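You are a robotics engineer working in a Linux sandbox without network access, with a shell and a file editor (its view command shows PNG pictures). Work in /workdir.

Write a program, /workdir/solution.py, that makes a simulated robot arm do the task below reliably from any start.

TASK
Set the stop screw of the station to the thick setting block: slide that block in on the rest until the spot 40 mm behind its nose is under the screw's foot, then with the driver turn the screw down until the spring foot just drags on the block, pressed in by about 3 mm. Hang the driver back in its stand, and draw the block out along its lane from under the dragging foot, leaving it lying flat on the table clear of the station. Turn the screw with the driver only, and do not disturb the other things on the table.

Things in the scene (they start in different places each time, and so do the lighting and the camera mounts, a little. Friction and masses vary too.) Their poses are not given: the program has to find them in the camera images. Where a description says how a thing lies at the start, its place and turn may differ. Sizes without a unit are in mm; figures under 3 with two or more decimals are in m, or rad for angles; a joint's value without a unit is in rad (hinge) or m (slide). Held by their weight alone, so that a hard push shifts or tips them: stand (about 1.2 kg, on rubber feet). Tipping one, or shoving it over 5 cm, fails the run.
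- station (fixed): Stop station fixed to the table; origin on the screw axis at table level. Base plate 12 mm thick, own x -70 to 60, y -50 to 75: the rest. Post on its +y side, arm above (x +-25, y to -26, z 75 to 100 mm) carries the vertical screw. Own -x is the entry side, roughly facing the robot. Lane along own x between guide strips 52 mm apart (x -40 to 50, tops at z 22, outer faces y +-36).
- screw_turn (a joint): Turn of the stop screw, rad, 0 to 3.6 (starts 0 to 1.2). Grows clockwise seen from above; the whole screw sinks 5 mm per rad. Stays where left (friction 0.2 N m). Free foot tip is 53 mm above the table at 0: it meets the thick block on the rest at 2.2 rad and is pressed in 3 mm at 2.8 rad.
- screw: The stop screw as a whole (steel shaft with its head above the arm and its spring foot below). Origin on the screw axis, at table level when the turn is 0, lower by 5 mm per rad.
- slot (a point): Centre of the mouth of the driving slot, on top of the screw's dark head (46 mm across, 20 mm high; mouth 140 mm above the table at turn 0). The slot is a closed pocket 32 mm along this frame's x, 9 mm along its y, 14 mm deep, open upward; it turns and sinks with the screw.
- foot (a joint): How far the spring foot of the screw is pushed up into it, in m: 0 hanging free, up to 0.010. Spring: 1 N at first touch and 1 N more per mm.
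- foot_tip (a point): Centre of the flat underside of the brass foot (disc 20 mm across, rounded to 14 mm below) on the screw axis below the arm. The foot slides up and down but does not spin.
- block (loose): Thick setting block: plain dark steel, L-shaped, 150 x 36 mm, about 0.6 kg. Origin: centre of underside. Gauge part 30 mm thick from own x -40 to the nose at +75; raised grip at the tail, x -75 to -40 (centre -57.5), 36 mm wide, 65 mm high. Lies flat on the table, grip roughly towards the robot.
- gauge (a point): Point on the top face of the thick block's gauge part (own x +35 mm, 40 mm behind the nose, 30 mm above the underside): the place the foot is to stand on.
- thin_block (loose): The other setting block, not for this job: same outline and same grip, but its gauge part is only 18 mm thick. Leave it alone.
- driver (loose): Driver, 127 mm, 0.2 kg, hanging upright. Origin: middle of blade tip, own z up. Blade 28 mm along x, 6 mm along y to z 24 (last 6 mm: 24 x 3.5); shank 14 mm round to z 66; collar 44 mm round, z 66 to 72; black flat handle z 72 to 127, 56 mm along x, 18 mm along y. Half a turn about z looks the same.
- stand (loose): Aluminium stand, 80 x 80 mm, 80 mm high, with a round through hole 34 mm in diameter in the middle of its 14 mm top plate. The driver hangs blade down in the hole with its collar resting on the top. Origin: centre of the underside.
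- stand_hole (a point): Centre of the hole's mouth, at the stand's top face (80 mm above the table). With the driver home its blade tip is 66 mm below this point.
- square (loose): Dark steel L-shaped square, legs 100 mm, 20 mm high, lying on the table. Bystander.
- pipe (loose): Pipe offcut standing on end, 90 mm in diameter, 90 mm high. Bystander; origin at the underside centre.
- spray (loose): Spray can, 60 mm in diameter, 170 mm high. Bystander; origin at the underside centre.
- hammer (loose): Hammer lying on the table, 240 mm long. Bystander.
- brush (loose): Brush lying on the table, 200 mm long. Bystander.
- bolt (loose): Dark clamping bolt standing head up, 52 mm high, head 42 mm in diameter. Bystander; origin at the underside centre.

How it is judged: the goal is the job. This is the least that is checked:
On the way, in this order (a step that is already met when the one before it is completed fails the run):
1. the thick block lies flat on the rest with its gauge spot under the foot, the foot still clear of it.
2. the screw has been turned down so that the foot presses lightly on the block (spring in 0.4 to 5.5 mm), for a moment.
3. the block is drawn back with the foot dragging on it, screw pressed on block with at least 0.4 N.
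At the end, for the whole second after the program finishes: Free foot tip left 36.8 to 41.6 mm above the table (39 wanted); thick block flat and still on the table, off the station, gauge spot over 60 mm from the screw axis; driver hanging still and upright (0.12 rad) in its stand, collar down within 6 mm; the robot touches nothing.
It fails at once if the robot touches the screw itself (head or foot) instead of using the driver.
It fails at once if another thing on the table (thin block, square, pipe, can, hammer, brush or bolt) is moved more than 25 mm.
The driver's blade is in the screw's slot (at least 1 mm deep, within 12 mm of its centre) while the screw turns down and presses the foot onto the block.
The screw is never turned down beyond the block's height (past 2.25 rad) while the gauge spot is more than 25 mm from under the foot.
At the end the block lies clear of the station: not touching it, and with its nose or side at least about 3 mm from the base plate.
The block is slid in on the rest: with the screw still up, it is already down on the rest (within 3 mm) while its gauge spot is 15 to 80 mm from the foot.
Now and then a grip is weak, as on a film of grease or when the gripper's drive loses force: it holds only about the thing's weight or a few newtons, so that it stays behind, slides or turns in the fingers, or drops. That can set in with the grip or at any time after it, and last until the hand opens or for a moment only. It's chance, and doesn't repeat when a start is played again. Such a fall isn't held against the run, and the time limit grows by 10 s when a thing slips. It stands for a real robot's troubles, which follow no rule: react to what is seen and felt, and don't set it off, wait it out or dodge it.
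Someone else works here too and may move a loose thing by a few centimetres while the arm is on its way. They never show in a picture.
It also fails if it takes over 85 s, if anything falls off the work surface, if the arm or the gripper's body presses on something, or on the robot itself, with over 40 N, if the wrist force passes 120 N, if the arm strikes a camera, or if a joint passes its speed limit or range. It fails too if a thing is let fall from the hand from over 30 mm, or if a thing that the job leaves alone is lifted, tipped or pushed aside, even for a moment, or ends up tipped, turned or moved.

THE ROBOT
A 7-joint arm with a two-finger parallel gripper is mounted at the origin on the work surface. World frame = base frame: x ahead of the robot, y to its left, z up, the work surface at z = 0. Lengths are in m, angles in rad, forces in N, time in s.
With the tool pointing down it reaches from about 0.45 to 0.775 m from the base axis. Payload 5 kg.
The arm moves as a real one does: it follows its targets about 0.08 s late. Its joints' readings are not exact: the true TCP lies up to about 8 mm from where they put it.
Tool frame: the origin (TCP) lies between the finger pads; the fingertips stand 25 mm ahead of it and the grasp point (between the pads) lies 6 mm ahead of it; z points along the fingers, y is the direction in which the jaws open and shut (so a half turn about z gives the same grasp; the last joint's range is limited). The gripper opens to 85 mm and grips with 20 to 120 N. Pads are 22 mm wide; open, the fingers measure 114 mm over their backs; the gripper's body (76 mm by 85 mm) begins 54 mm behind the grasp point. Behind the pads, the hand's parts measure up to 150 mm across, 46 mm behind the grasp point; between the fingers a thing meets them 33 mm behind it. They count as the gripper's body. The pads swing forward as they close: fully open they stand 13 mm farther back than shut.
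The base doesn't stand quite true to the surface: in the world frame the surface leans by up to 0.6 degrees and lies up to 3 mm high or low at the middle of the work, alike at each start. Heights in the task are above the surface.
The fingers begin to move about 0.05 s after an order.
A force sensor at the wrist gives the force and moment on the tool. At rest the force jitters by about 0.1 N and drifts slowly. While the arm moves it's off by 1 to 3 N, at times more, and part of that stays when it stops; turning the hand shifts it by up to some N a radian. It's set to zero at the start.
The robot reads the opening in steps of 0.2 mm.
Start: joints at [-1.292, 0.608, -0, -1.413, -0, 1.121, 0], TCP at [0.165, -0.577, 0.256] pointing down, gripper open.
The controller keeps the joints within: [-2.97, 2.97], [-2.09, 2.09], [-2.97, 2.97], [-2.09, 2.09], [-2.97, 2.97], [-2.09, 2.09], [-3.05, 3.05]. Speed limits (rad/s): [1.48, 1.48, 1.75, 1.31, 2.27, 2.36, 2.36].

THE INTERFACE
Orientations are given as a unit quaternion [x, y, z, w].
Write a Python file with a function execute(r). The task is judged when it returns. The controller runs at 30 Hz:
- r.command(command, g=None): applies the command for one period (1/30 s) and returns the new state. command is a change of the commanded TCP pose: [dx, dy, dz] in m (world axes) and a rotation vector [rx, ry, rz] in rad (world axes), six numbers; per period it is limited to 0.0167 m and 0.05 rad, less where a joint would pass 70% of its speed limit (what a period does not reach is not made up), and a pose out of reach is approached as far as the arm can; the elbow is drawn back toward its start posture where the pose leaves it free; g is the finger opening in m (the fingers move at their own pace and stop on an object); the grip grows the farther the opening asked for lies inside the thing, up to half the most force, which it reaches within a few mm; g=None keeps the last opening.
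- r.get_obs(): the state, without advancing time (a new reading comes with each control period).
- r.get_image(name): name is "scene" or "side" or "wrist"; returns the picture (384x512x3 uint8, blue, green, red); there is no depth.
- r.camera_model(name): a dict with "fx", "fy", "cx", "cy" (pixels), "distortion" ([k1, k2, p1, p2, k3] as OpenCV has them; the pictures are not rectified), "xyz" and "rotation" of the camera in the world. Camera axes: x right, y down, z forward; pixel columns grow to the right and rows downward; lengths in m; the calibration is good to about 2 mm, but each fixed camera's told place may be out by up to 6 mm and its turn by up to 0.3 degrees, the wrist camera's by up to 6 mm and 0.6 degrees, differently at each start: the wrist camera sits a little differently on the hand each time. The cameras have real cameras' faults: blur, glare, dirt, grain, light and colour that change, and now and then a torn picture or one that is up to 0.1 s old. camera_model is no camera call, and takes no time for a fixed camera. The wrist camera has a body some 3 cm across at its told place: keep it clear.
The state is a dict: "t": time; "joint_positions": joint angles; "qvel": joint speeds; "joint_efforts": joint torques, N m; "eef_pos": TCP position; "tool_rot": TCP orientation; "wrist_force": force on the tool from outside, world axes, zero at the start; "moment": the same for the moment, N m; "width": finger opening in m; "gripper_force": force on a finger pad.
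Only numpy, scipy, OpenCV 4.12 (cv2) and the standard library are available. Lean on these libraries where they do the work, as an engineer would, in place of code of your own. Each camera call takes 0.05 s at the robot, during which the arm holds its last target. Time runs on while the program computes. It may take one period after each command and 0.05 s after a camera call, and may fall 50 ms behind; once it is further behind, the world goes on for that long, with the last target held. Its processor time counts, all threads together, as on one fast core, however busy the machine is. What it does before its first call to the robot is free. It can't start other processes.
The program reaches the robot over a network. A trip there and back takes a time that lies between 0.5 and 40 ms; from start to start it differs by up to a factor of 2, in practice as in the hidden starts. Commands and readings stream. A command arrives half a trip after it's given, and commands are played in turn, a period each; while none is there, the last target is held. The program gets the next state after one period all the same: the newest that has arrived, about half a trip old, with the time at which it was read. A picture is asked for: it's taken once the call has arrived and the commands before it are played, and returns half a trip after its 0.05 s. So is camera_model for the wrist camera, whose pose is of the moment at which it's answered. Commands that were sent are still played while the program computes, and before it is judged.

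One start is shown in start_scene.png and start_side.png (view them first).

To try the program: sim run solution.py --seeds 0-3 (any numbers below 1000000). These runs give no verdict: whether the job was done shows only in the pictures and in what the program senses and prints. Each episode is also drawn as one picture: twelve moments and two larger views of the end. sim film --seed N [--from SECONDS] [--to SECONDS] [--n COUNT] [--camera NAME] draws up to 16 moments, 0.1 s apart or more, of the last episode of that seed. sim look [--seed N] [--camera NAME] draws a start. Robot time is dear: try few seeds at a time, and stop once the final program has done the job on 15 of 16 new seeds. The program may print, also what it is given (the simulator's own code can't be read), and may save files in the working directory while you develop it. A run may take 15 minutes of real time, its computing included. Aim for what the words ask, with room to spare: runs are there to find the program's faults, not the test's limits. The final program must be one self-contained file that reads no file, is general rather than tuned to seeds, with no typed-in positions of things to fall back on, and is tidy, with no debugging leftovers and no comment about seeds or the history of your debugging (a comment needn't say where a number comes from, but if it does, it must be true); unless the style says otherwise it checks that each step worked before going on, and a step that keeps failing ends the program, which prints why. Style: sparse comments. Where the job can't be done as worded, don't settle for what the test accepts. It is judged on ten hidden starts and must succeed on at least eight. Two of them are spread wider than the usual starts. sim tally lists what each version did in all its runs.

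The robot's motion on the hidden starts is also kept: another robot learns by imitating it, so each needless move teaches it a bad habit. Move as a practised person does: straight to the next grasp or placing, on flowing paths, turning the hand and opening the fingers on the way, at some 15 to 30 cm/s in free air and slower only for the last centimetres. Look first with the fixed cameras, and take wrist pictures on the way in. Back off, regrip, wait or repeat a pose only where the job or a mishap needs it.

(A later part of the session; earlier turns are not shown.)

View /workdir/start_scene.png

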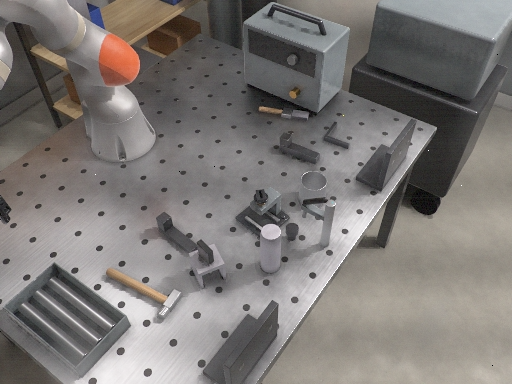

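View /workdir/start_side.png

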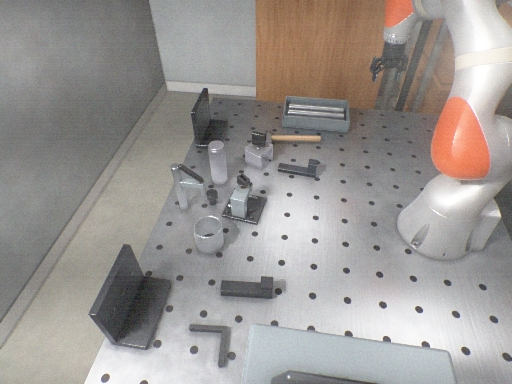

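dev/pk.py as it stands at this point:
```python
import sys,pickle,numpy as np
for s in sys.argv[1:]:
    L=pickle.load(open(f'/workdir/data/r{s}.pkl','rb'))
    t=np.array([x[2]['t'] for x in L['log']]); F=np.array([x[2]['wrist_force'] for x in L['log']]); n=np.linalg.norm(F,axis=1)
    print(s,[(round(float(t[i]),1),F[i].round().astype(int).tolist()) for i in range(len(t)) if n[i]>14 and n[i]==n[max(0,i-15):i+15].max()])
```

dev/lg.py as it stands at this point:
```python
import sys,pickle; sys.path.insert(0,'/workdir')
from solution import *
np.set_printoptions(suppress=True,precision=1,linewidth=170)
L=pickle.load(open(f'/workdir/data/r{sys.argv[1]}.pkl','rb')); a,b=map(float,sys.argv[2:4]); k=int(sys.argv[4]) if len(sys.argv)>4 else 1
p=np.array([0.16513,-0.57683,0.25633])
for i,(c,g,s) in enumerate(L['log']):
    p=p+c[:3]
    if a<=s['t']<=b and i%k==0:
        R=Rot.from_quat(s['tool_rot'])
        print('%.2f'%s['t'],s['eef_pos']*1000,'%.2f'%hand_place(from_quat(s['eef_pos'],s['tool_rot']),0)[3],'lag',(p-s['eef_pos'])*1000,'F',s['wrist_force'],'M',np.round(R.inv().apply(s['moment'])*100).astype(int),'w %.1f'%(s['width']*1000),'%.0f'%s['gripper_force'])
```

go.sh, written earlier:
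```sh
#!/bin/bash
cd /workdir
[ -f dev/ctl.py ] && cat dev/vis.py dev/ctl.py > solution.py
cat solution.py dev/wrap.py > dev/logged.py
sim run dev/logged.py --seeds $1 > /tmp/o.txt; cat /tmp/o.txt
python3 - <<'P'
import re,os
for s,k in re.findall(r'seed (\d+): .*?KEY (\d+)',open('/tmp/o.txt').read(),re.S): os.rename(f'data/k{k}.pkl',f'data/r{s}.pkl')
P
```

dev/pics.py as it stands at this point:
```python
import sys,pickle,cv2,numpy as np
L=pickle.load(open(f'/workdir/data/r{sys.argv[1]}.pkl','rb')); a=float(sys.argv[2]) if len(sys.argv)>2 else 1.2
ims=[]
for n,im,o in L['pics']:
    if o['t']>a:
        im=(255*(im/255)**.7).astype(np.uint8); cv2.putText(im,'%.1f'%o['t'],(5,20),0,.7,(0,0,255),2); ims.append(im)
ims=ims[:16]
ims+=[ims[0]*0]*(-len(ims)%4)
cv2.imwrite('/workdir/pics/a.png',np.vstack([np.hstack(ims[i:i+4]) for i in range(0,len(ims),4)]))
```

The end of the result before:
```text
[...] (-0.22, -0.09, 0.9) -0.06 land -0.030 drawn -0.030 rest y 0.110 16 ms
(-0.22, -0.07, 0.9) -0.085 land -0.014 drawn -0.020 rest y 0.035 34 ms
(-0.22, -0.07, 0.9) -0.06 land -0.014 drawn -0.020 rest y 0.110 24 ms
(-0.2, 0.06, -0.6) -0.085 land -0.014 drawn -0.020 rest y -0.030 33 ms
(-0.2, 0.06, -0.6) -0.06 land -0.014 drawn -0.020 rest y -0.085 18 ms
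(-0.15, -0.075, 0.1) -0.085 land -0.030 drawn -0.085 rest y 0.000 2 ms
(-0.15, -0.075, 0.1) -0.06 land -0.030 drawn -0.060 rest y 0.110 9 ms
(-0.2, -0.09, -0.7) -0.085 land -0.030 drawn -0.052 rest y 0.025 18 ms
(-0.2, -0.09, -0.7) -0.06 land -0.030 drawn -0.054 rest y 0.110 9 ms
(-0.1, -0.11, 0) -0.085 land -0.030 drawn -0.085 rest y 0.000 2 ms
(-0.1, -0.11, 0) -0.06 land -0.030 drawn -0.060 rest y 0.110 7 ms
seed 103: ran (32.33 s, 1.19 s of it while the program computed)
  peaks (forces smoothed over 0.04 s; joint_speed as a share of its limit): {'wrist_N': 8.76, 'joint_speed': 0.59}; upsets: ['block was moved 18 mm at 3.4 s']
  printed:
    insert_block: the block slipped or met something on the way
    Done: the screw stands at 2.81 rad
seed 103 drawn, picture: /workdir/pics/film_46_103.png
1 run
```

```bash
cd /workdir; sim film --seed 103 --from 5 --to 12.5 --n 16 --camera wrist; sim tally | tail -3
```

View /workdir/pics/film_46_103.png

```text
picture: /workdir/pics/part_4_103.png
version 12, dev/logged.py: 8 runs, on seeds 20-27; peak wrist force 14 N, highest fall 0 mm, largest shift of a thing to be left alone 0 mm
version 13, solution.py: 4 runs, on seeds 100-103; peak wrist force 13 N, highest fall 0 mm, largest shift of a thing to be left alone 0 mm
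version 14, solution.py as it stands: 1 runs, on seeds 103; peak wrist force 9 N, highest fall 0 mm, largest shift of a thing to be left alone 0 mm
```

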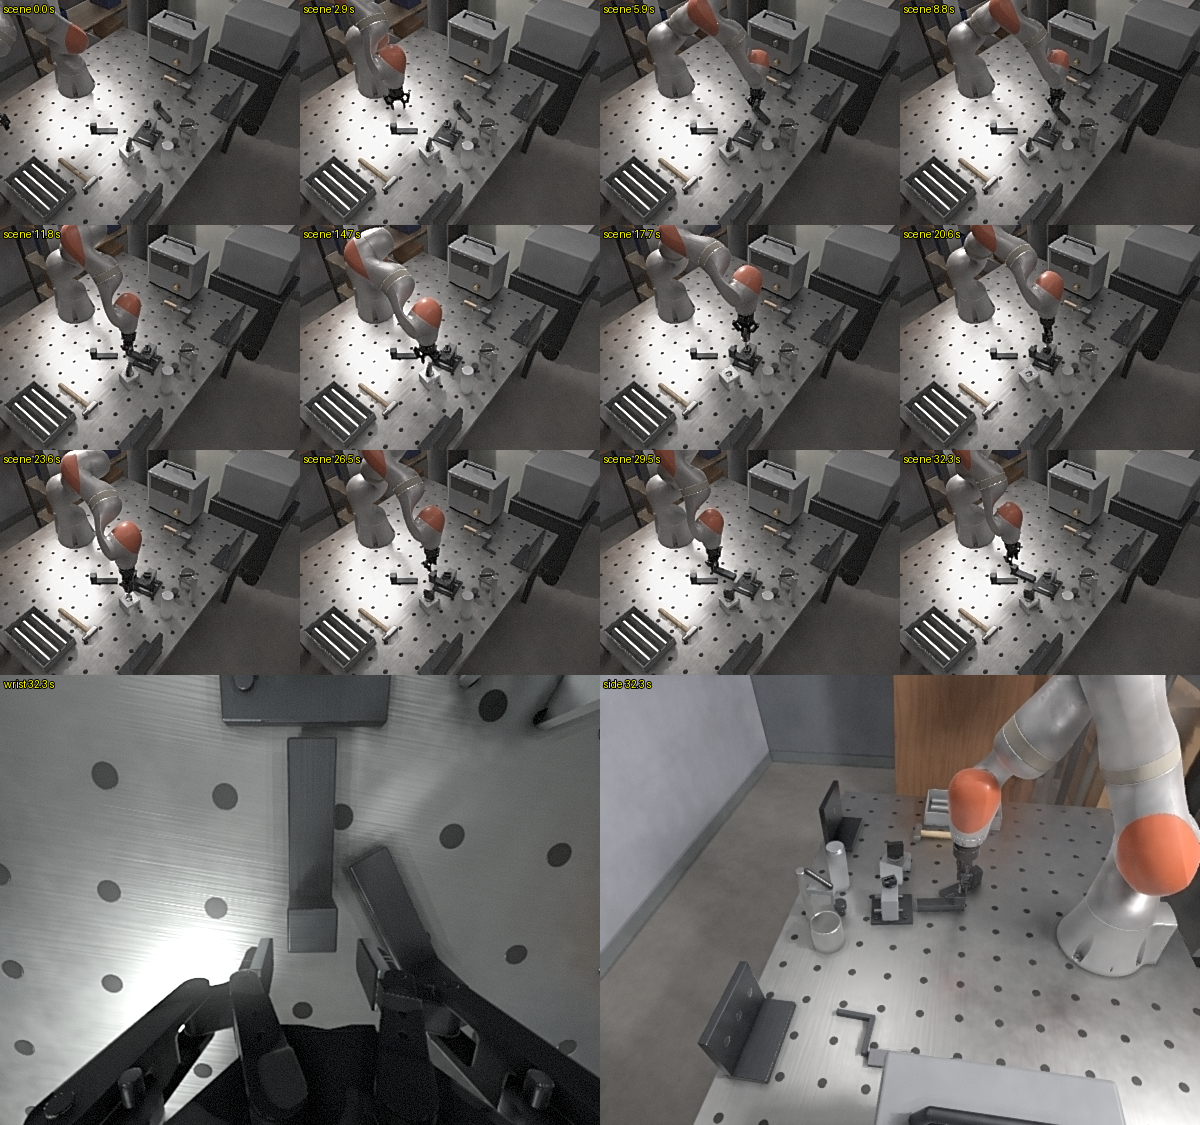

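```bash
cd /workdir; grep -E 'peaks|^seed .*ran' /tmp/o.txt; sim film --seed 103 --from 5.2 --to 6.8 --n 16 --camera wrist
```

View /workdir/pics/part_5_103.png

```text
seed 20: ran (29.51 s, 0.81 s of it while the program computed)
  peaks (forces smoothed over 0.04 s; joint_speed as a share of its limit): {'wrist_N': 14.36, 'joint_speed': 0.58}; upsets: ['block was moved 26 mm at 3.3 s']
seed 21: ran (34.01 s, 1.09 s of it while the program computed)
  peaks (forces smoothed over 0.04 s; joint_speed as a share of its limit): {'wrist_N': 8.62, 'joint_speed': 0.61}
seed 22: ran (29.96 s, 0.88 s of it while the program computed)
  peaks (forces smoothed over 0.04 s; joint_speed as a share of its limit): {'wrist_N': 9.25, 'joint_speed': 0.58}
seed 23: ran (27.67 s, 0.82 s of it while the program computed)
  peaks (forces smoothed over 0.04 s; joint_speed as a share of its limit): {'wrist_N': 9.27, 'joint_speed': 0.57}; upsets: ['block was moved 27 mm at 2.0 s']
seed 24: ran (28.87 s, 0.96 s of it while the program computed)
  peaks (forces smoothed over 0.04 s; joint_speed as a share of its limit): {'wrist_N': 11.56, 'joint_speed': 0.58}; upsets: ['block was moved 35 mm at 2.3 s']
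seed 25: ran (31.94 s, 1.87 s of it while the program computed)
  peaks (forces smoothed over 0.04 s; joint_speed as a share of its limit): {'wrist_N': 7.11, 'joint_speed': 0.58}
seed 26: ran (30.72 s, 0.92 s of it while the program computed)
  peaks (forces smoothed over 0.04 s; joint_speed as a share of its limit): {'wrist_N': 8.74, 'joint_speed': 0.58}
seed 27: ran (30.32 s, 0.95 s of it while the program computed)
  peaks (forces smoothed over 0.04 s; joint_speed as a share of its limit): {'wrist_N': 13.15, 'joint_speed': 0.57}; upsets: ['block was moved 32 mm at 2.2 s']
picture: /workdir/pics/part_5_103.png
```

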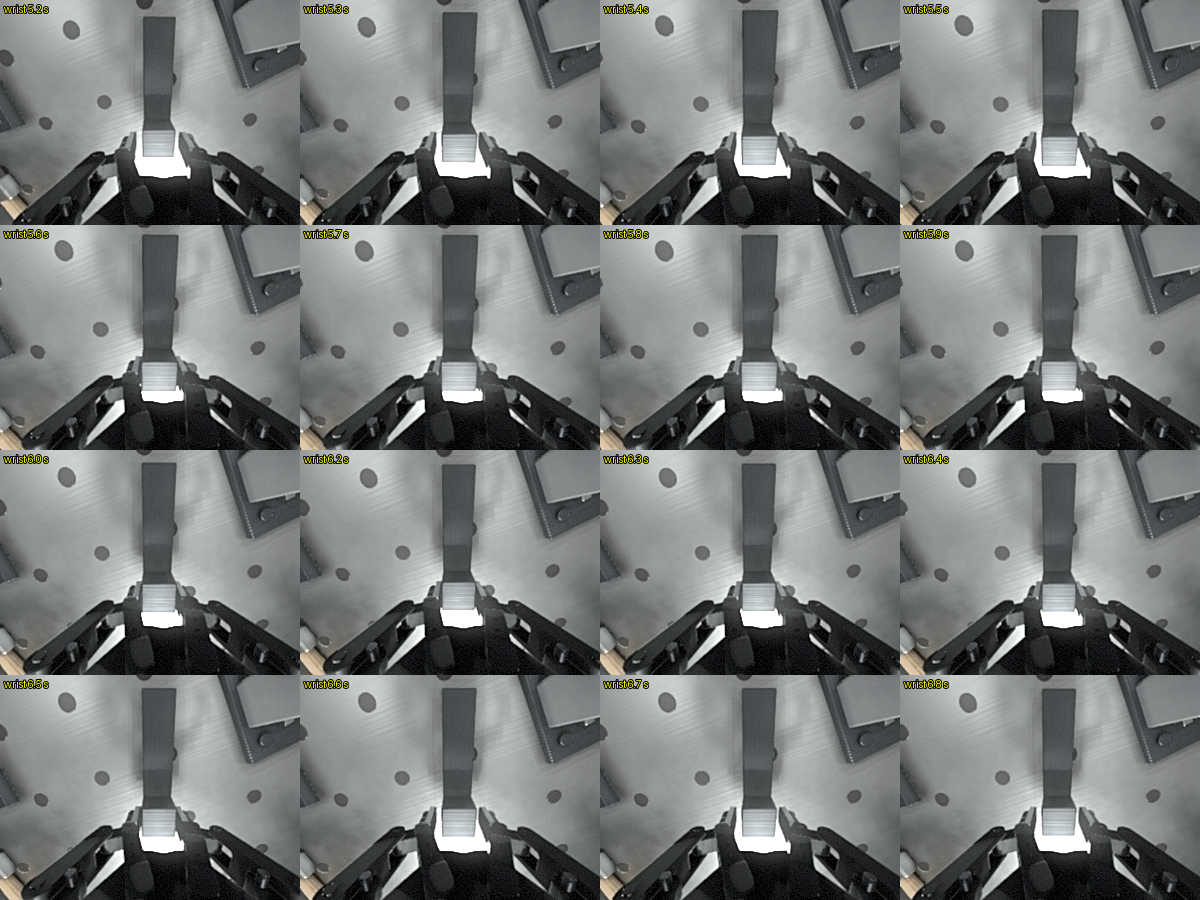

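```bash
cd /workdir; cat > dev/ends.py <<'P'
import sys,glob,cv2,numpy as np,os
rows=[]
for s in sys.argv[1:]:
    im=cv2.imread(max(glob.glob(f'/workdir/pics/film_*_{s}.png'),key=os.path.getmtime))
    row=np.hstack([cv2.resize(im[675:,:],(900,338),interpolation=cv2.INTER_AREA),cv2.resize(im[450:675,900:],(450,338))])
    cv2.putText(row,s,(5,60),0,1,(0,255,255),2); rows.append(row)
cv2.imwrite('/workdir/pics/a.png',np.vstack(rows))
P
sim run solution.py --seeds 200-203 && python3 dev/ends.py 200 201 202 203
```

View /workdir/pics/a.png

```text
seed 200: ran (33.49 s, 1.12 s of it while the program computed)
  peaks (forces smoothed over 0.04 s; joint_speed as a share of its limit): {'wrist_N': 9.6, 'joint_speed': 0.54}
  printed:
    Done: the screw stands at 2.75 rad
seed 201: ran (30.07 s, 0.79 s of it while the program computed)
  peaks (forces smoothed over 0.04 s; joint_speed as a share of its limit): {'wrist_N': 13.42, 'joint_speed': 0.6}
  printed:
    Done: the screw stands at 2.82 rad
seed 202: ran (30.42 s, 1.07 s of it while the program computed)
  peaks (forces smoothed over 0.04 s; joint_speed as a share of its limit): {'wrist_N': 8.78, 'joint_speed': 0.6}
  printed:
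    Done: the screw stands at 2.78 rad
seed 203: ran (32.01 s, 1.11 s of it while the program computed)
  peaks (forces smoothed over 0.04 s; joint_speed as a share of its limit): {'wrist_N': 9.11, 'joint_speed': 0.6}; upsets: ['block was moved 23 mm at 4.4 s']
  printed:
    Done: the screw stands at 2.80 rad
seed 200 drawn, picture: /workdir/pics/film_50_200.png
seed 201 drawn, picture: /workdir/pics/film_50_201.png
seed 202 drawn, picture: /workdir/pics/film_50_202.png
seed 203 drawn, picture: /workdir/pics/film_50_203.png
4 run
```

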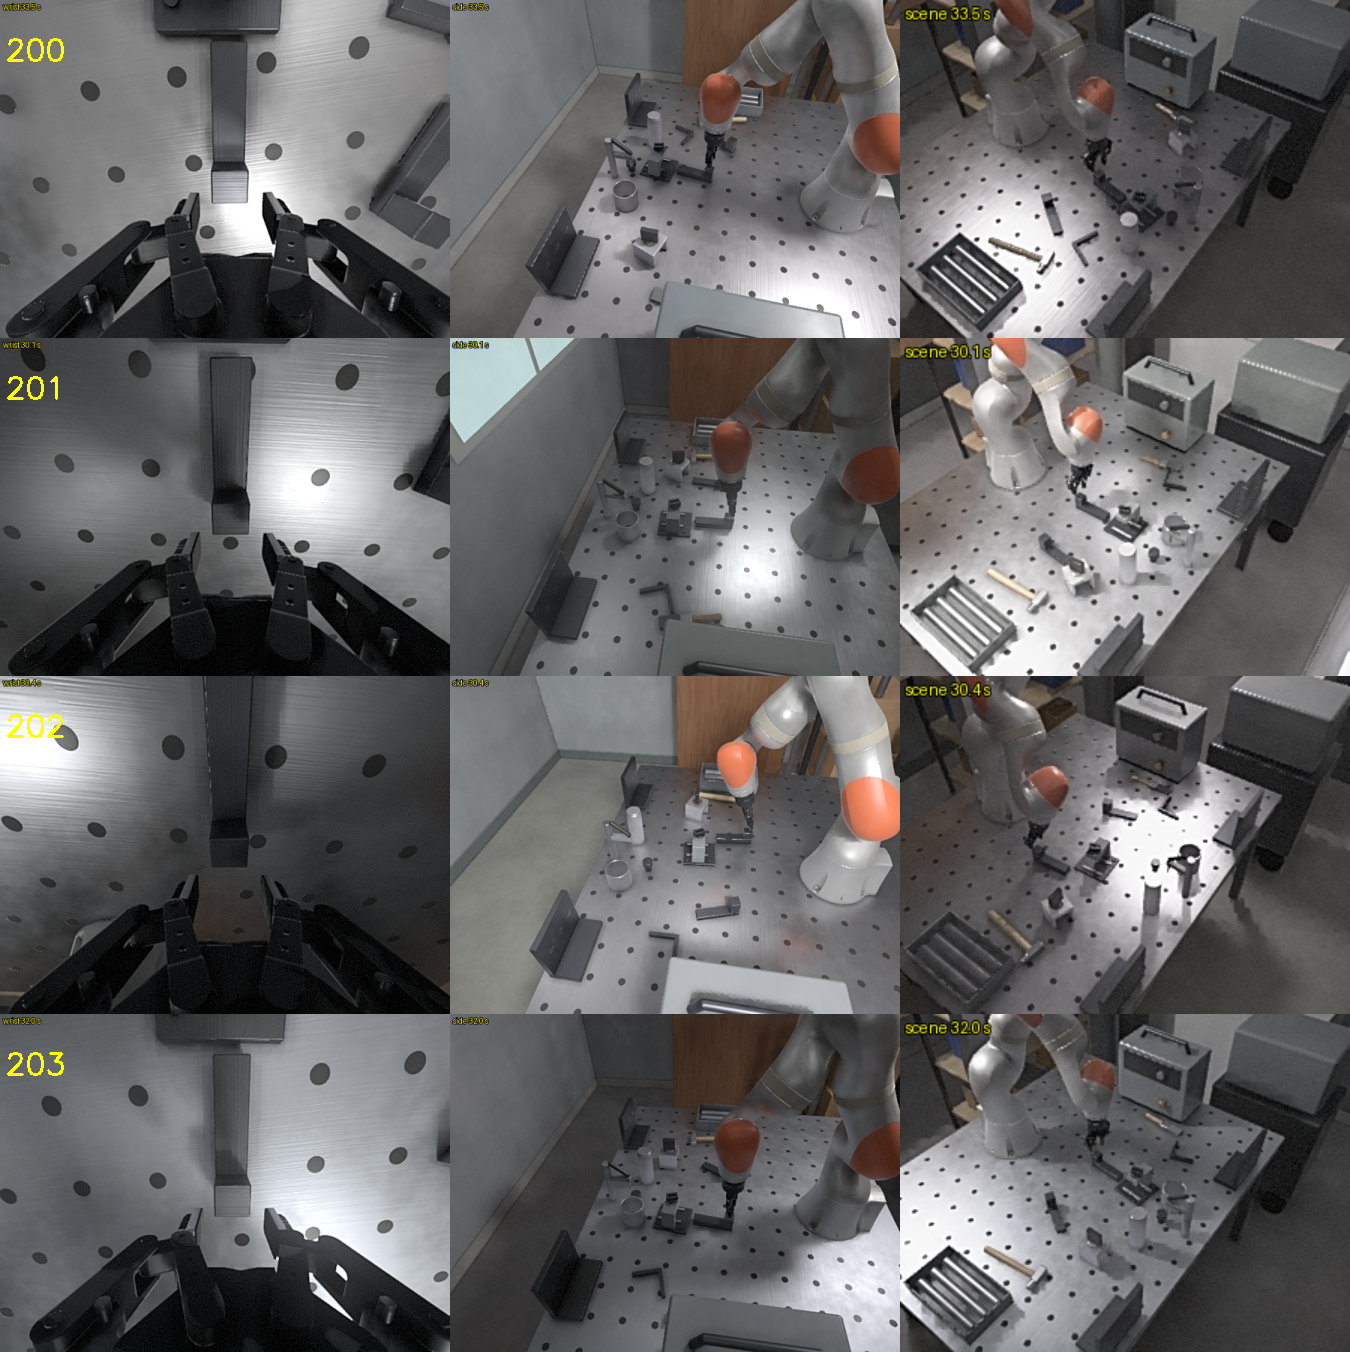

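```bash
cd /workdir; sim run solution.py --seeds 204-207 && python3 dev/ends.py 204 205 206 207
```

View /workdir/pics/a.png

```text
seed 204: ran (30.62 s, 0.86 s of it while the program computed)
  peaks (forces smoothed over 0.04 s; joint_speed as a share of its limit): {'wrist_N': 60.42, 'joint_speed': 0.59}
  printed:
    Done: the screw stands at 2.82 rad
seed 205: ran (3.33 s, 0.9 s of it while the program computed)
  peaks (forces smoothed over 0.04 s; joint_speed as a share of its limit): {'wrist_N': 0.04, 'joint_speed': 0.0}
  printed:
    survey: the driver is not seen in its stand
    survey: the driver is not seen in its stand
    survey: the driver is not seen in its stand
    survey: the driver is not seen in its stand
    Stopped: survey keeps failing: the driver is not seen in its stand
seed 206: ran (30.55 s, 0.89 s of it while the program computed)
  peaks (forces smoothed over 0.04 s; joint_speed as a share of its limit): {'wrist_N': 10.17, 'joint_speed': 0.52}; upsets: ['block was moved 22 mm at 2.4 s']
  printed:
    Done: the screw stands at 2.82 rad
seed 207: ran (31.22 s, 1.2 s of it while the program computed)
  peaks (forces smoothed over 0.04 s; joint_speed as a share of its limit): {'wrist_N': 13.21, 'joint_speed': 0.56}; upsets: ['block was moved 16 mm at 1.9 s']
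  printed:
    Done: the screw stands at 2.79 rad
seed 204 drawn, picture: /workdir/pics/film_54_204.png
seed 206 drawn, picture: /workdir/pics/film_54_206.png
seed 207 drawn, picture: /workdir/pics/film_54_207.png
4 run
Traceback (most recent call last):
  File "/workdir/dev/ends.py", line 4, in <module>
    im=cv2.imread(max(glob.glob(f'/workdir/pics/film_*_{s}.png'),key=os.path.getmtime))
                  ~~~^^^^^^^^^^^^^^^^^^^^^^^^^^^^^^^^^^^^^^^^^^^^^^^^^^^^^^^^^^^^^^^^^
ValueError: max() iterable argument is empty
```

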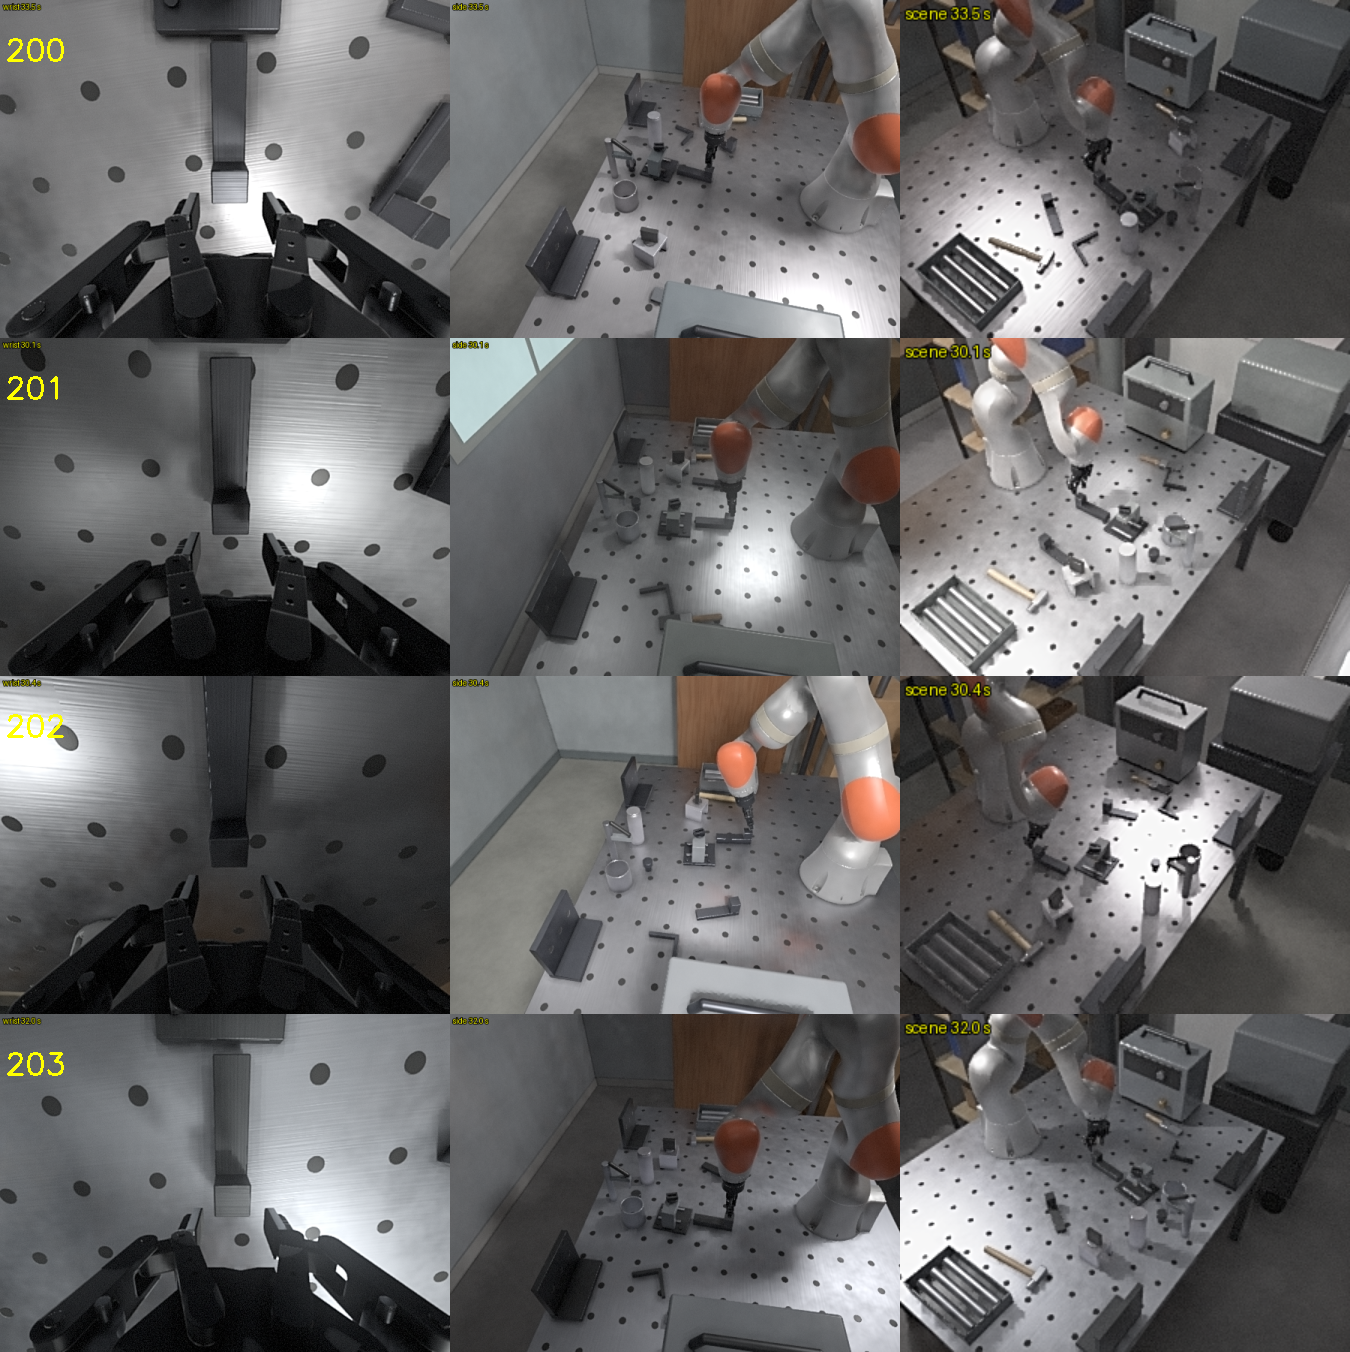

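```bash
cd /workdir; cat dev/grab.py; cp solution.py dev/solution_clean.py; sed -i 's#cat solution.py dev/wrap.py#cat dev/solution_dbg.py dev/wrap.py#' dev/go.sh; dev/go.sh 204-205 ""; cd dev; python3 pk.py 204
```

```text
import numpy as np, cv2, pickle, time, os
def execute(r):
    o=r.get_obs()
    d={'obs':o}
    for n in ('scene','side','wrist'):
        d[n+'_m']=r.camera_model(n)
        d[n]=[r.get_image(n) for _ in range(4)]
    k=int(d['scene_m']['xyz'][0]*1e6)
    print(k)
    pickle.dump(d,open('/workdir/data/k%d.pkl'%k,'wb'))
seed 204: ran (32.25 s, 0.81 s of it while the program computed)
  peaks (forces smoothed over 0.04 s; joint_speed as a share of its limit): {'wrist_N': 13.15, 'joint_speed': 0.59}
  printed:
      0.5 DBG stand 0.71 0.56 [ 0.5942 -0.3622  0.      0.      0.      0.0386] [-0.0012 -0.0002  0.014   0.      0.      2.8887]
      0.6 DBG blocks [1.5017 1.2418]
      0.6 DBG turn 1.154 0.67
      4.7 DBG block False 0.77 [-0.1269  0.0222  0.      0.      0.      4.0877]
      6.2 DBG glance [0.76 0.67 0.58 0.49 0.48] 2.2
      9.6 DBG block False 0.64 [ 1.3741 -0.5634  0.      0.      0.     -9.3483]
     11.7 DBG stand 0.7 0.57 [ 0.5938 -0.362   0.      0.      0.      0.0368] [-0.0009 -0.0001  0.014   0.      0.      2.8992]
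     13.4 DBG glance [0.56 0.5  0.44 0.39] 0.6
     15.8 DBG hold 0.56 [ 0.6686  0.9619 -0.6863]
     15.9 DBG block False 0.7 [-1.5359  0.6859  0.      0.      0.      8.3992]
     15.9 DBG turn 1.138 0.66
     15.9 DBG aim 0.73 -0.7 0.3 0.018
     17.2 DBG depth 0.01100000000000001
     19.1 DBG turn 2.807 0.64
     19.7 DBG glance [0.6  0.68 0.63 0.63] 8.4
     19.8 hang_driver: the driver slipped or met something on the way
     21.3 DBG glance [0.61 0.67 0.65 0.65] 5.7
     23.0 DBG hold 0.61 [  1.542    0.5022 -12.2677]
     23.1 DBG empty stand 0.63 [ 0.356  -0.1003  0.      0.      0.      4.2016]
     24.6 DBG hung 0.0006000000000000033
     24.9 DBG stand 0.67 0.55 [ 0.594  -0.3622  0.      0.      0.      0.0357] [ 0.0006 -0.0001  0.014   0.      0.     -0.0012]
     27.1 DBG block False 0.7 [ 0.3192 -0.704   0.      0.      0.     -3.2779]
     30.4 DBG block False 0.68 [0.8174 0.3955 0.     0.     0.     7.9153]
     30.9 Done: the screw stands at 2.81 rad
    KEY 1238709
seed 205: ran (3.35 s, 0.92 s of it while the program computed)
  peaks (forces smoothed over 0.04 s; joint_speed as a share of its limit): {'wrist_N': 0.04, 'joint_speed': 0.0}
  printed:
      0.5 DBG stand 0.38 0.36 [ 0.5255 -0.521   0.      0.      0.     -0.0161] [ 0.0021 -0.0049  0.014   0.      0.      0.1167]
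      0.5 survey: the driver is not seen in its stand
      1.0 DBG stand 0.39 0.36 [ 0.5254 -0.521   0.      0.      0.     -0.0136] [ 0.002  -0.0049  0.014   0.      0.      0.113 ]
      1.0 survey: the driver is not seen in its stand
      1.5 DBG stand 0.39 0.36 [ 0.5254 -0.521   0.      0.      0.     -0.0109] [ 0.002  -0.0051  0.014   0.      0.      0.1116]
      1.5 survey: the driver is not seen in its stand
      2.0 DBG stand 0.39 0.36 [ 0.5255 -0.5211  0.      0.      0.     -0.0091] [ 0.0019 -0.0051  0.014   0.      0.      0.1088]
      2.0 survey: the driver is not seen in its stand
      2.0 Stopped: survey keeps failing: the driver is not seen in its stand
    KEY 1227011
seed 204 drawn, picture: /workdir/pics/film_56_204.png
2 run
204 [(5.7, [-7, -4, 41]), (28.1, [-10, 1, 23])]
```

```bash
cd /workdir/dev; python3 lg.py 204 5.3 6.3 1; python3 lg.py 204 27.9 28.5 1;  python3 lg.py 204 18.9 21.5 2; python3 - <<'P'
import pickle,cv2,numpy as np
L=pickle.load(open('../data/r205.pkl','rb'))
cv2.imwrite('../pics/a.png',np.vstack([cv2.resize(L['pics'][i][1],None,fx=2,fy=2,interpolation=cv2.INTER_CUBIC) for i in (0,2)]))
P
sim film --seed 204 --n 2 >/dev/null
```

View /workdir/pics/a.png

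View /workdir/pics/film_54_204.png

```text
5.30 [350.5 273.3  78.7] -0.12 lag [ 0.1  0.1 -9.3] F [-0.3  0.3 -0.7] M [-2  1 -1] w 48.9 0
5.33 [350.5 273.3  74.7] -0.12 lag [ 0.1  0.1 -7.9] F [-0.5 -0.3 -0.7] M [-3 -2  0] w 48.9 0
5.37 [350.5 273.3  71.2] -0.12 lag [ 0.1  0.  -6.3] F [ 0.3 -0.2 -0.9] M [-1  0 -2] w 48.9 0
5.40 [350.5 273.3  68.4] -0.12 lag [ 0.1  0.1 -4.8] F [-0.1 -0.2 -1.1] M [1 0 0] w 48.9 0
5.43 [350.5 273.3  66.2] -0.12 lag [ 0.1  0.1 -3.5] F [-0.1 -0.4 -1.1] M [-1  0 -1] w 48.9 0
5.47 [350.5 273.3  64.6] -0.12 lag [ 0.1  0.  -2.4] F [-0.  -0.1 -0.6] M [-1  0 -2] w 48.9 0
5.50 [350.4 273.3  63.4] -0.12 lag [ 0.1  0.  -1.4] F [-0.2 -0.  -0.7] M [-1  1  0] w 48.9 0
5.53 [350.4 273.3  62.7] -0.12 lag [ 0.1  0.  -0.7] F [-0.2 -0.4 -0.8] M [-1 -1  0] w 48.9 0
5.57 [350.5 273.3  62.3] -0.12 lag [ 0.1  0.  -0.3] F [-0.1 -0.1 -0.6] M [-2  1  0] w 48.9 0
5.60 [350.5 273.3  62.1] -0.12 lag [ 0.1  0.  -0.1] F [-0.  -0.4  0.1] M [-2  0 -1] w 48.9 0
5.63 [350.5 273.3  62. ] -0.12 lag [ 0.1  0.  -0. ] F [ 0.3 -0.3 -0. ] M [-1  0 -1] w 48.4 0
5.67 [350.5 273.4  61.9] -0.12 lag [ 0. -0. -0.] F [ 0.1 -0.2  0. ] M [-1  1 -2] w 44.3 0
5.70 [350.5 273.3  61.9] -0.12 lag [0. 0. 0.] F [ 0.1 -0.4  0.2] M [-2  0  0] w 39.4 0
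5.73 [350.6 273.4  61.9] -0.12 lag [ 0. -0. -0.] F [-7.  -4.1 40.6] M [ -95 -155    2] w 35.4 56
5.77 [350.6 273.4  62.1] -0.12 lag [-0.1 -0.1 -0.2] F [-1.4 -1.4 10.3] M [-23 -32   5] w 35.2 59
5.80 [350.6 273.4  62.1] -0.12 lag [-0.  -0.1 -0.2] F [-1.7 -1.6 11.9] M [-15 -34   5] w 35.2 59
5.83 [350.6 273.4  62.1] -0.12 lag [-0.  -0.1 -0.1] F [-1.7 -1.6 12. ] M [-16 -32   3] w 35.2 59
5.87 [350.6 273.5  62.1] -0.12 lag [-0.  -0.1  0. ] F [-1.8 -1.  10.2] M [ -5 -36   4] w 35.2 59
5.90 [350.6 273.4  62.1] -0.12 lag [ 0.  -0.1  0.5] F [-1.3 -0.1  3.4] M [ 16 -25   5] w 35.2 59
5.93 [350.6 273.4  62.2] -0.12 lag [-0.  -0.   1.2] F [ 0.7 -0.3 -5.1] M [ 9  4 -4] w 35.2 60
5.97 [350.5 273.3  62.6] -0.12 lag [ 0.1 -0.   2.3] F [ 0.6 -0.3 -6.9] M [  3 -17  -3] w 35.2 60
6.00 [350.4 273.2  63.3] -0.12 lag [0.1 0.1 3.8] F [-0.  -0.2 -8.3] M [ -4 -33  -1] w 35.2 60
6.03 [350.3 273.1  64.6] -0.12 lag [0.2 0.1 5.4] F [-0.1 -0.  -8.4] M [ -1 -36  -1] w 35.2 60
6.07 [350.3 273.1  66.5] -0.12 lag [ 0.4 -0.1  7. ] F [-0.3  0.  -8.2] M [  1 -34  -1] w 35.2 60
6.10 [350.3 273.   69. ] -0.12 lag [ 0.4 -0.5  8.4] F [-0.4 -0.6 -8.8] M [  2 -31   1] w 35.2 60
6.13 [350.3 272.7  72.2] -0.12 lag [ 0.7 -1.4  9.5] F [-0.4 -0.  -8.7] M [  6 -32  -1] w 35.2 60
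6.17 [350.5 272.3  75.9] -0.12 lag [ 1.1 -2.9  9.8] F [-0.3  0.5 -7.9] M [ 12 -35  -1] w 35.2 60
6.26 [351.4 269.8  84.1] -0.12 lag [ 1.  -3.6  5.2] F [ 1.   0.9 -6.6] M [ 11 -20  -3] w 35.2 60
6.29 [351.6 268.7  85.9] -0.12 lag [ 2.  -6.8  6.3] F [-0.3  2.3 -8.6] M [ 25 -45  -3] w 35.2 60
27.93 [508.5 -32.9  71.7] -0.12 lag [ 0.1 -0.  -0.4] F [ 0.3 -0.  -0.3] M [ 0 13  0] w 48.9 0
27.96 [508.5 -32.9  71.5] -0.12 lag [ 0.1 -0.  -0.2] F [ 0.3  0.1 -0.4] M [-1 14 -1] w 48.9 0
27.99 [508.5 -32.9  71.3] -0.12 lag [ 0.1 -0.1 -0. ] F [ 0.1  0.1 -0.1] M [ 0 15  0] w 48.4 0
28.02 [508.5 -32.9  71.3] -0.12 lag [ 0. -0. -0.] F [ 0.6 -0.   0. ] M [ 0 14  1] w 44.3 0
28.06 [508.5 -32.9  71.3] -0.12 lag [ 0. -0.  0.] F [ 0.3 -0.1 -0.2] M [ 0 15  0] w 39.4 0
28.09 [508.5 -32.9  71.3] -0.12 lag [ 0.1 -0.  -0. ] F [-9.8  0.9 22.7] M [  12 -153   -2] w 35.2 61
28.12 [508.6 -32.9  71.5] -0.12 lag [-0.  -0.  -0.2] F [-1.5  0.4  6.7] M [  0 -43  -3] w 35.2 59
28.16 [508.6 -32.9  71.5] -0.12 lag [-0.  -0.  -0.2] F [-1.5  0.   8. ] M [  2 -36  -3] w 35.2 59
28.19 [508.6 -32.9  71.5] -0.12 lag [-0.1 -0.  -0.1] F [-1.3  0.5  7.9] M [  0 -33  -3] w 35.2 59
28.23 [508.6 -32.9  71.5] -0.12 lag [-0.4  0.  -0. ] F [-0.4  0.1  5.6] M [  2 -12  -3] w 35.2 59
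28.26 [508.5 -32.9  71.5] -0.12 lag [-1.3  0.1  0. ] F [ 3.  -0.2  1.4] M [ 2 52 -3] w 35.2 59
28.29 [508.3 -32.9  71.5] -0.12 lag [-2.6  0.3  0.1] F [ 3.8 -0.7 -2.2] M [-4 73 -1] w 35.2 60
28.32 [507.4 -32.8  71.5] -0.12 lag [-4.1  0.5  0.1] F [ 4.  -0.4 -3.9] M [-5 73  0] w 35.2 60
28.36 [506.  -32.6  71.5] -0.12 lag [-5.8  0.7  0. ] F [ 3.9 -0.5 -4.4] M [-6 73  0] w 35.2 60
28.39 [504.  -32.4  71.5] -0.12 lag [-7.4  0.9  0. ] F [ 5.  -0.8 -4.5] M [-6 74 -1] w 35.2 60
28.43 [501.3 -32.   71.5] -0.12 lag [-8.6  1.   0. ] F [ 4.  -0.2 -3.8] M [-6 72 -1] w 35.2 60
28.46 [498.  -31.6  71.4] -0.12 lag [-9.2  1.1  0. ] F [ 3.9 -0.5 -2.8] M [-6 68 -1] w 35.2 60
28.49 [494.4 -31.2  71.4] -0.12 lag [-9.6  1.1 -0. ] F [ 3.2 -0.2 -2.4] M [-7 66  0] w 35.2 60
19.12 [599.6 -43.5 224.1] 0.12 lag [0.1 0.  0.2] F [ 0.5 -1.4 -5.8] M [-34  11 -24] w 17.4 59
19.19 [599.6 -43.5 224.2] 0.12 lag [0.1 0.  0.2] F [ 0.8 -1.3 -5.4] M [-28  11 -21] w 17.4 59
19.26 [599.6 -43.4 224.2] 0.13 lag [0.1 0.  0.3] F [ 0.5 -1.2 -4. ] M [-28   7 -14] w 17.4 59
19.32 [599.6 -43.5 224.3] 0.14 lag [0.1 0.  0.6] F [-0.  -1.3 -2.5] M [-24   2  -4] w 17.4 59
19.39 [599.6 -43.4 224.7] 0.16 lag [ 0.1 -0.   1.4] F [-0.  -0.5 -2.3] M [-2  1  0] w 17.4 59
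19.46 [599.6 -43.4 225.8] 0.19 lag [ 0.1 -0.1  2.6] F [ 0.3 -0.  -2.8] M [-2 -1  0] w 17.4 59
19.52 [599.6 -43.5 227.9] 0.21 lag [ 0.1 -0.1  3.9] F [ 0.3  0.3 -2.7] M [-1 -1  0] w 17.4 59
19.59 [599.5 -43.5 231.1] 0.22 lag [ 0.1 -0.   5.2] F [ 0.5  0.2 -2.7] M [0 0 1] w 17.4 59
19.66 [599.5 -43.6 235.3] 0.22 lag [ 0.1 -0.2  6.7] F [ 0.6  0.  -2.7] M [-1 -1  0] w 17.4 59
19.79 [599.7 -43.8 241.3] 0.22 lag [-0.1  0.1 -1.2] F [ 0.6 -0.4 -0.7] M [-3  3 -1] w 17.4 59
19.86 [599.6 -43.7 240.3] 0.22 lag [ 0.   0.  -0.3] F [ 0.1 -0.5 -0.3] M [ 0 -1  0] w 22.0 0
19.93 [599.6 -43.7 240. ] 0.22 lag [ 0. -0. -0.] F [ 0.3 -0.1  0.1] M [-1  0 -1] w 31.2 0
19.99 [599.6 -43.7 240. ] 0.22 lag [ 0.  -0.  -0.1] F [ 0.3 -0.3  0. ] M [-1 -1  0] w 32.1 0
20.06 [599.6 -43.7 239.9] 0.22 lag [ 0.  0. -1.] F [ 0.1 -0.5  0.3] M [-1  0 -2] w 32.1 0
20.12 [599.7 -43.7 238.9] 0.22 lag [-0.  0. -3.] F [ 0.1 -0.5  0.8] M [-1  0 -1] w 32.1 0
20.19 [599.7 -43.7 236.5] 0.22 lag [-0.   0.1 -4.4] F [ 0.3 -0.5  0.5] M [-1  0  0] w 32.1 0
20.26 [599.7 -43.6 232.9] 0.22 lag [-0.   0.1 -4.8] F [ 0.5 -0.3  0.4] M [-1 -1  0] w 32.1 0
20.32 [599.7 -43.5 228.9] 0.22 lag [ 0.   0.1 -4.6] F [ 0.6 -0.1  0.4] M [-1 -1 -1] w 32.1 0
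20.39 [599.7 -43.5 225.2] 0.22 lag [ 0.   0.1 -3.4] F [ 0.3  0.  -0.5] M [-3 -1 -1] w 32.1 0
20.46 [599.7 -43.4 222.5] 0.22 lag [ 0.1 -0.  -1.5] F [-0.1 -0.  -0.5] M [-1 -2  0] w 32.1 0
20.52 [599.6 -43.3 221.2] 0.22 lag [ 0.1 -0.1 -0.3] F [ 0.2 -0.1 -0.3] M [-1  0  0] w 32.1 0
20.59 [599.6 -43.4 221. ] 0.22 lag [ 0.1 -0.  -0. ] F [ 0.3 -0.1 -0.1] M [-2  1 -1] w 27.2 0
20.66 [599.7 -43.4 221. ] 0.22 lag [ 0. -0. -0.] F [-0.4 -0.4  5.2] M [ 2 -6 -8] w 17.7 25
20.73 [599.7 -43.4 221. ] 0.22 lag [-0.  -0.  -0.1] F [-0.2 -0.2  3.4] M [  5 -15   0] w 17.4 61
20.79 [599.7 -43.4 221.1] 0.22 lag [-0.  -0.  -0.1] F [-0.3  0.1  3.2] M [  4 -14  -1] w 17.4 61
20.86 [599.7 -43.4 221.1] 0.22 lag [0.  0.  0.1] F [-0.1  0.1  2. ] M [  3 -12  -1] w 17.4 61
20.93 [599.7 -43.4 221.2] 0.22 lag [ 0.  -0.   0.9] F [ 0.3 -0.1 -2.1] M [-1 -1 -2] w 17.4 60
20.99 [599.6 -43.4 222. ] 0.22 lag [ 0.1 -0.1  2.2] F [ 0.4 -0.  -2.3] M [-1 -1  0] w 17.4 60
21.06 [599.6 -43.4 223.8] 0.22 lag [ 0.1 -0.1  3.5] F [ 0.1 -0.1 -2.5] M [-3  0  1] w 17.4 60
21.12 [599.5 -43.5 226.5] 0.22 lag [ 0.1 -0.1  4.8] F [ 0.3  0.  -2.5] M [ 1  0 -1] w 17.4 60
21.19 [599.5 -43.5 230.5] 0.22 lag [ 0.1 -0.1  6.3] F [ 0.4  0.1 -2.9] M [ 1  1 -1] w 17.4 60
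21.32 [599.6 -43.8 239.2] 0.22 lag [-0.1 -0.6  4.5] F [ 0.8  0.1 -2.4] M [-1  4  0] w 17.4 60
21.39 [599.4 -44.4 243. ] 0.22 lag [ 0.1 -3.4  8.2] F [-0.1  0.9 -3.8] M [9 1 0] w 17.4 60
21.46 [599.4 -47.4 249.4] 0.22 lag [ 0.  -8.3  7.9] F [-0.4  2.5 -2.2] M [13  2 -1] w 17.4 60
```

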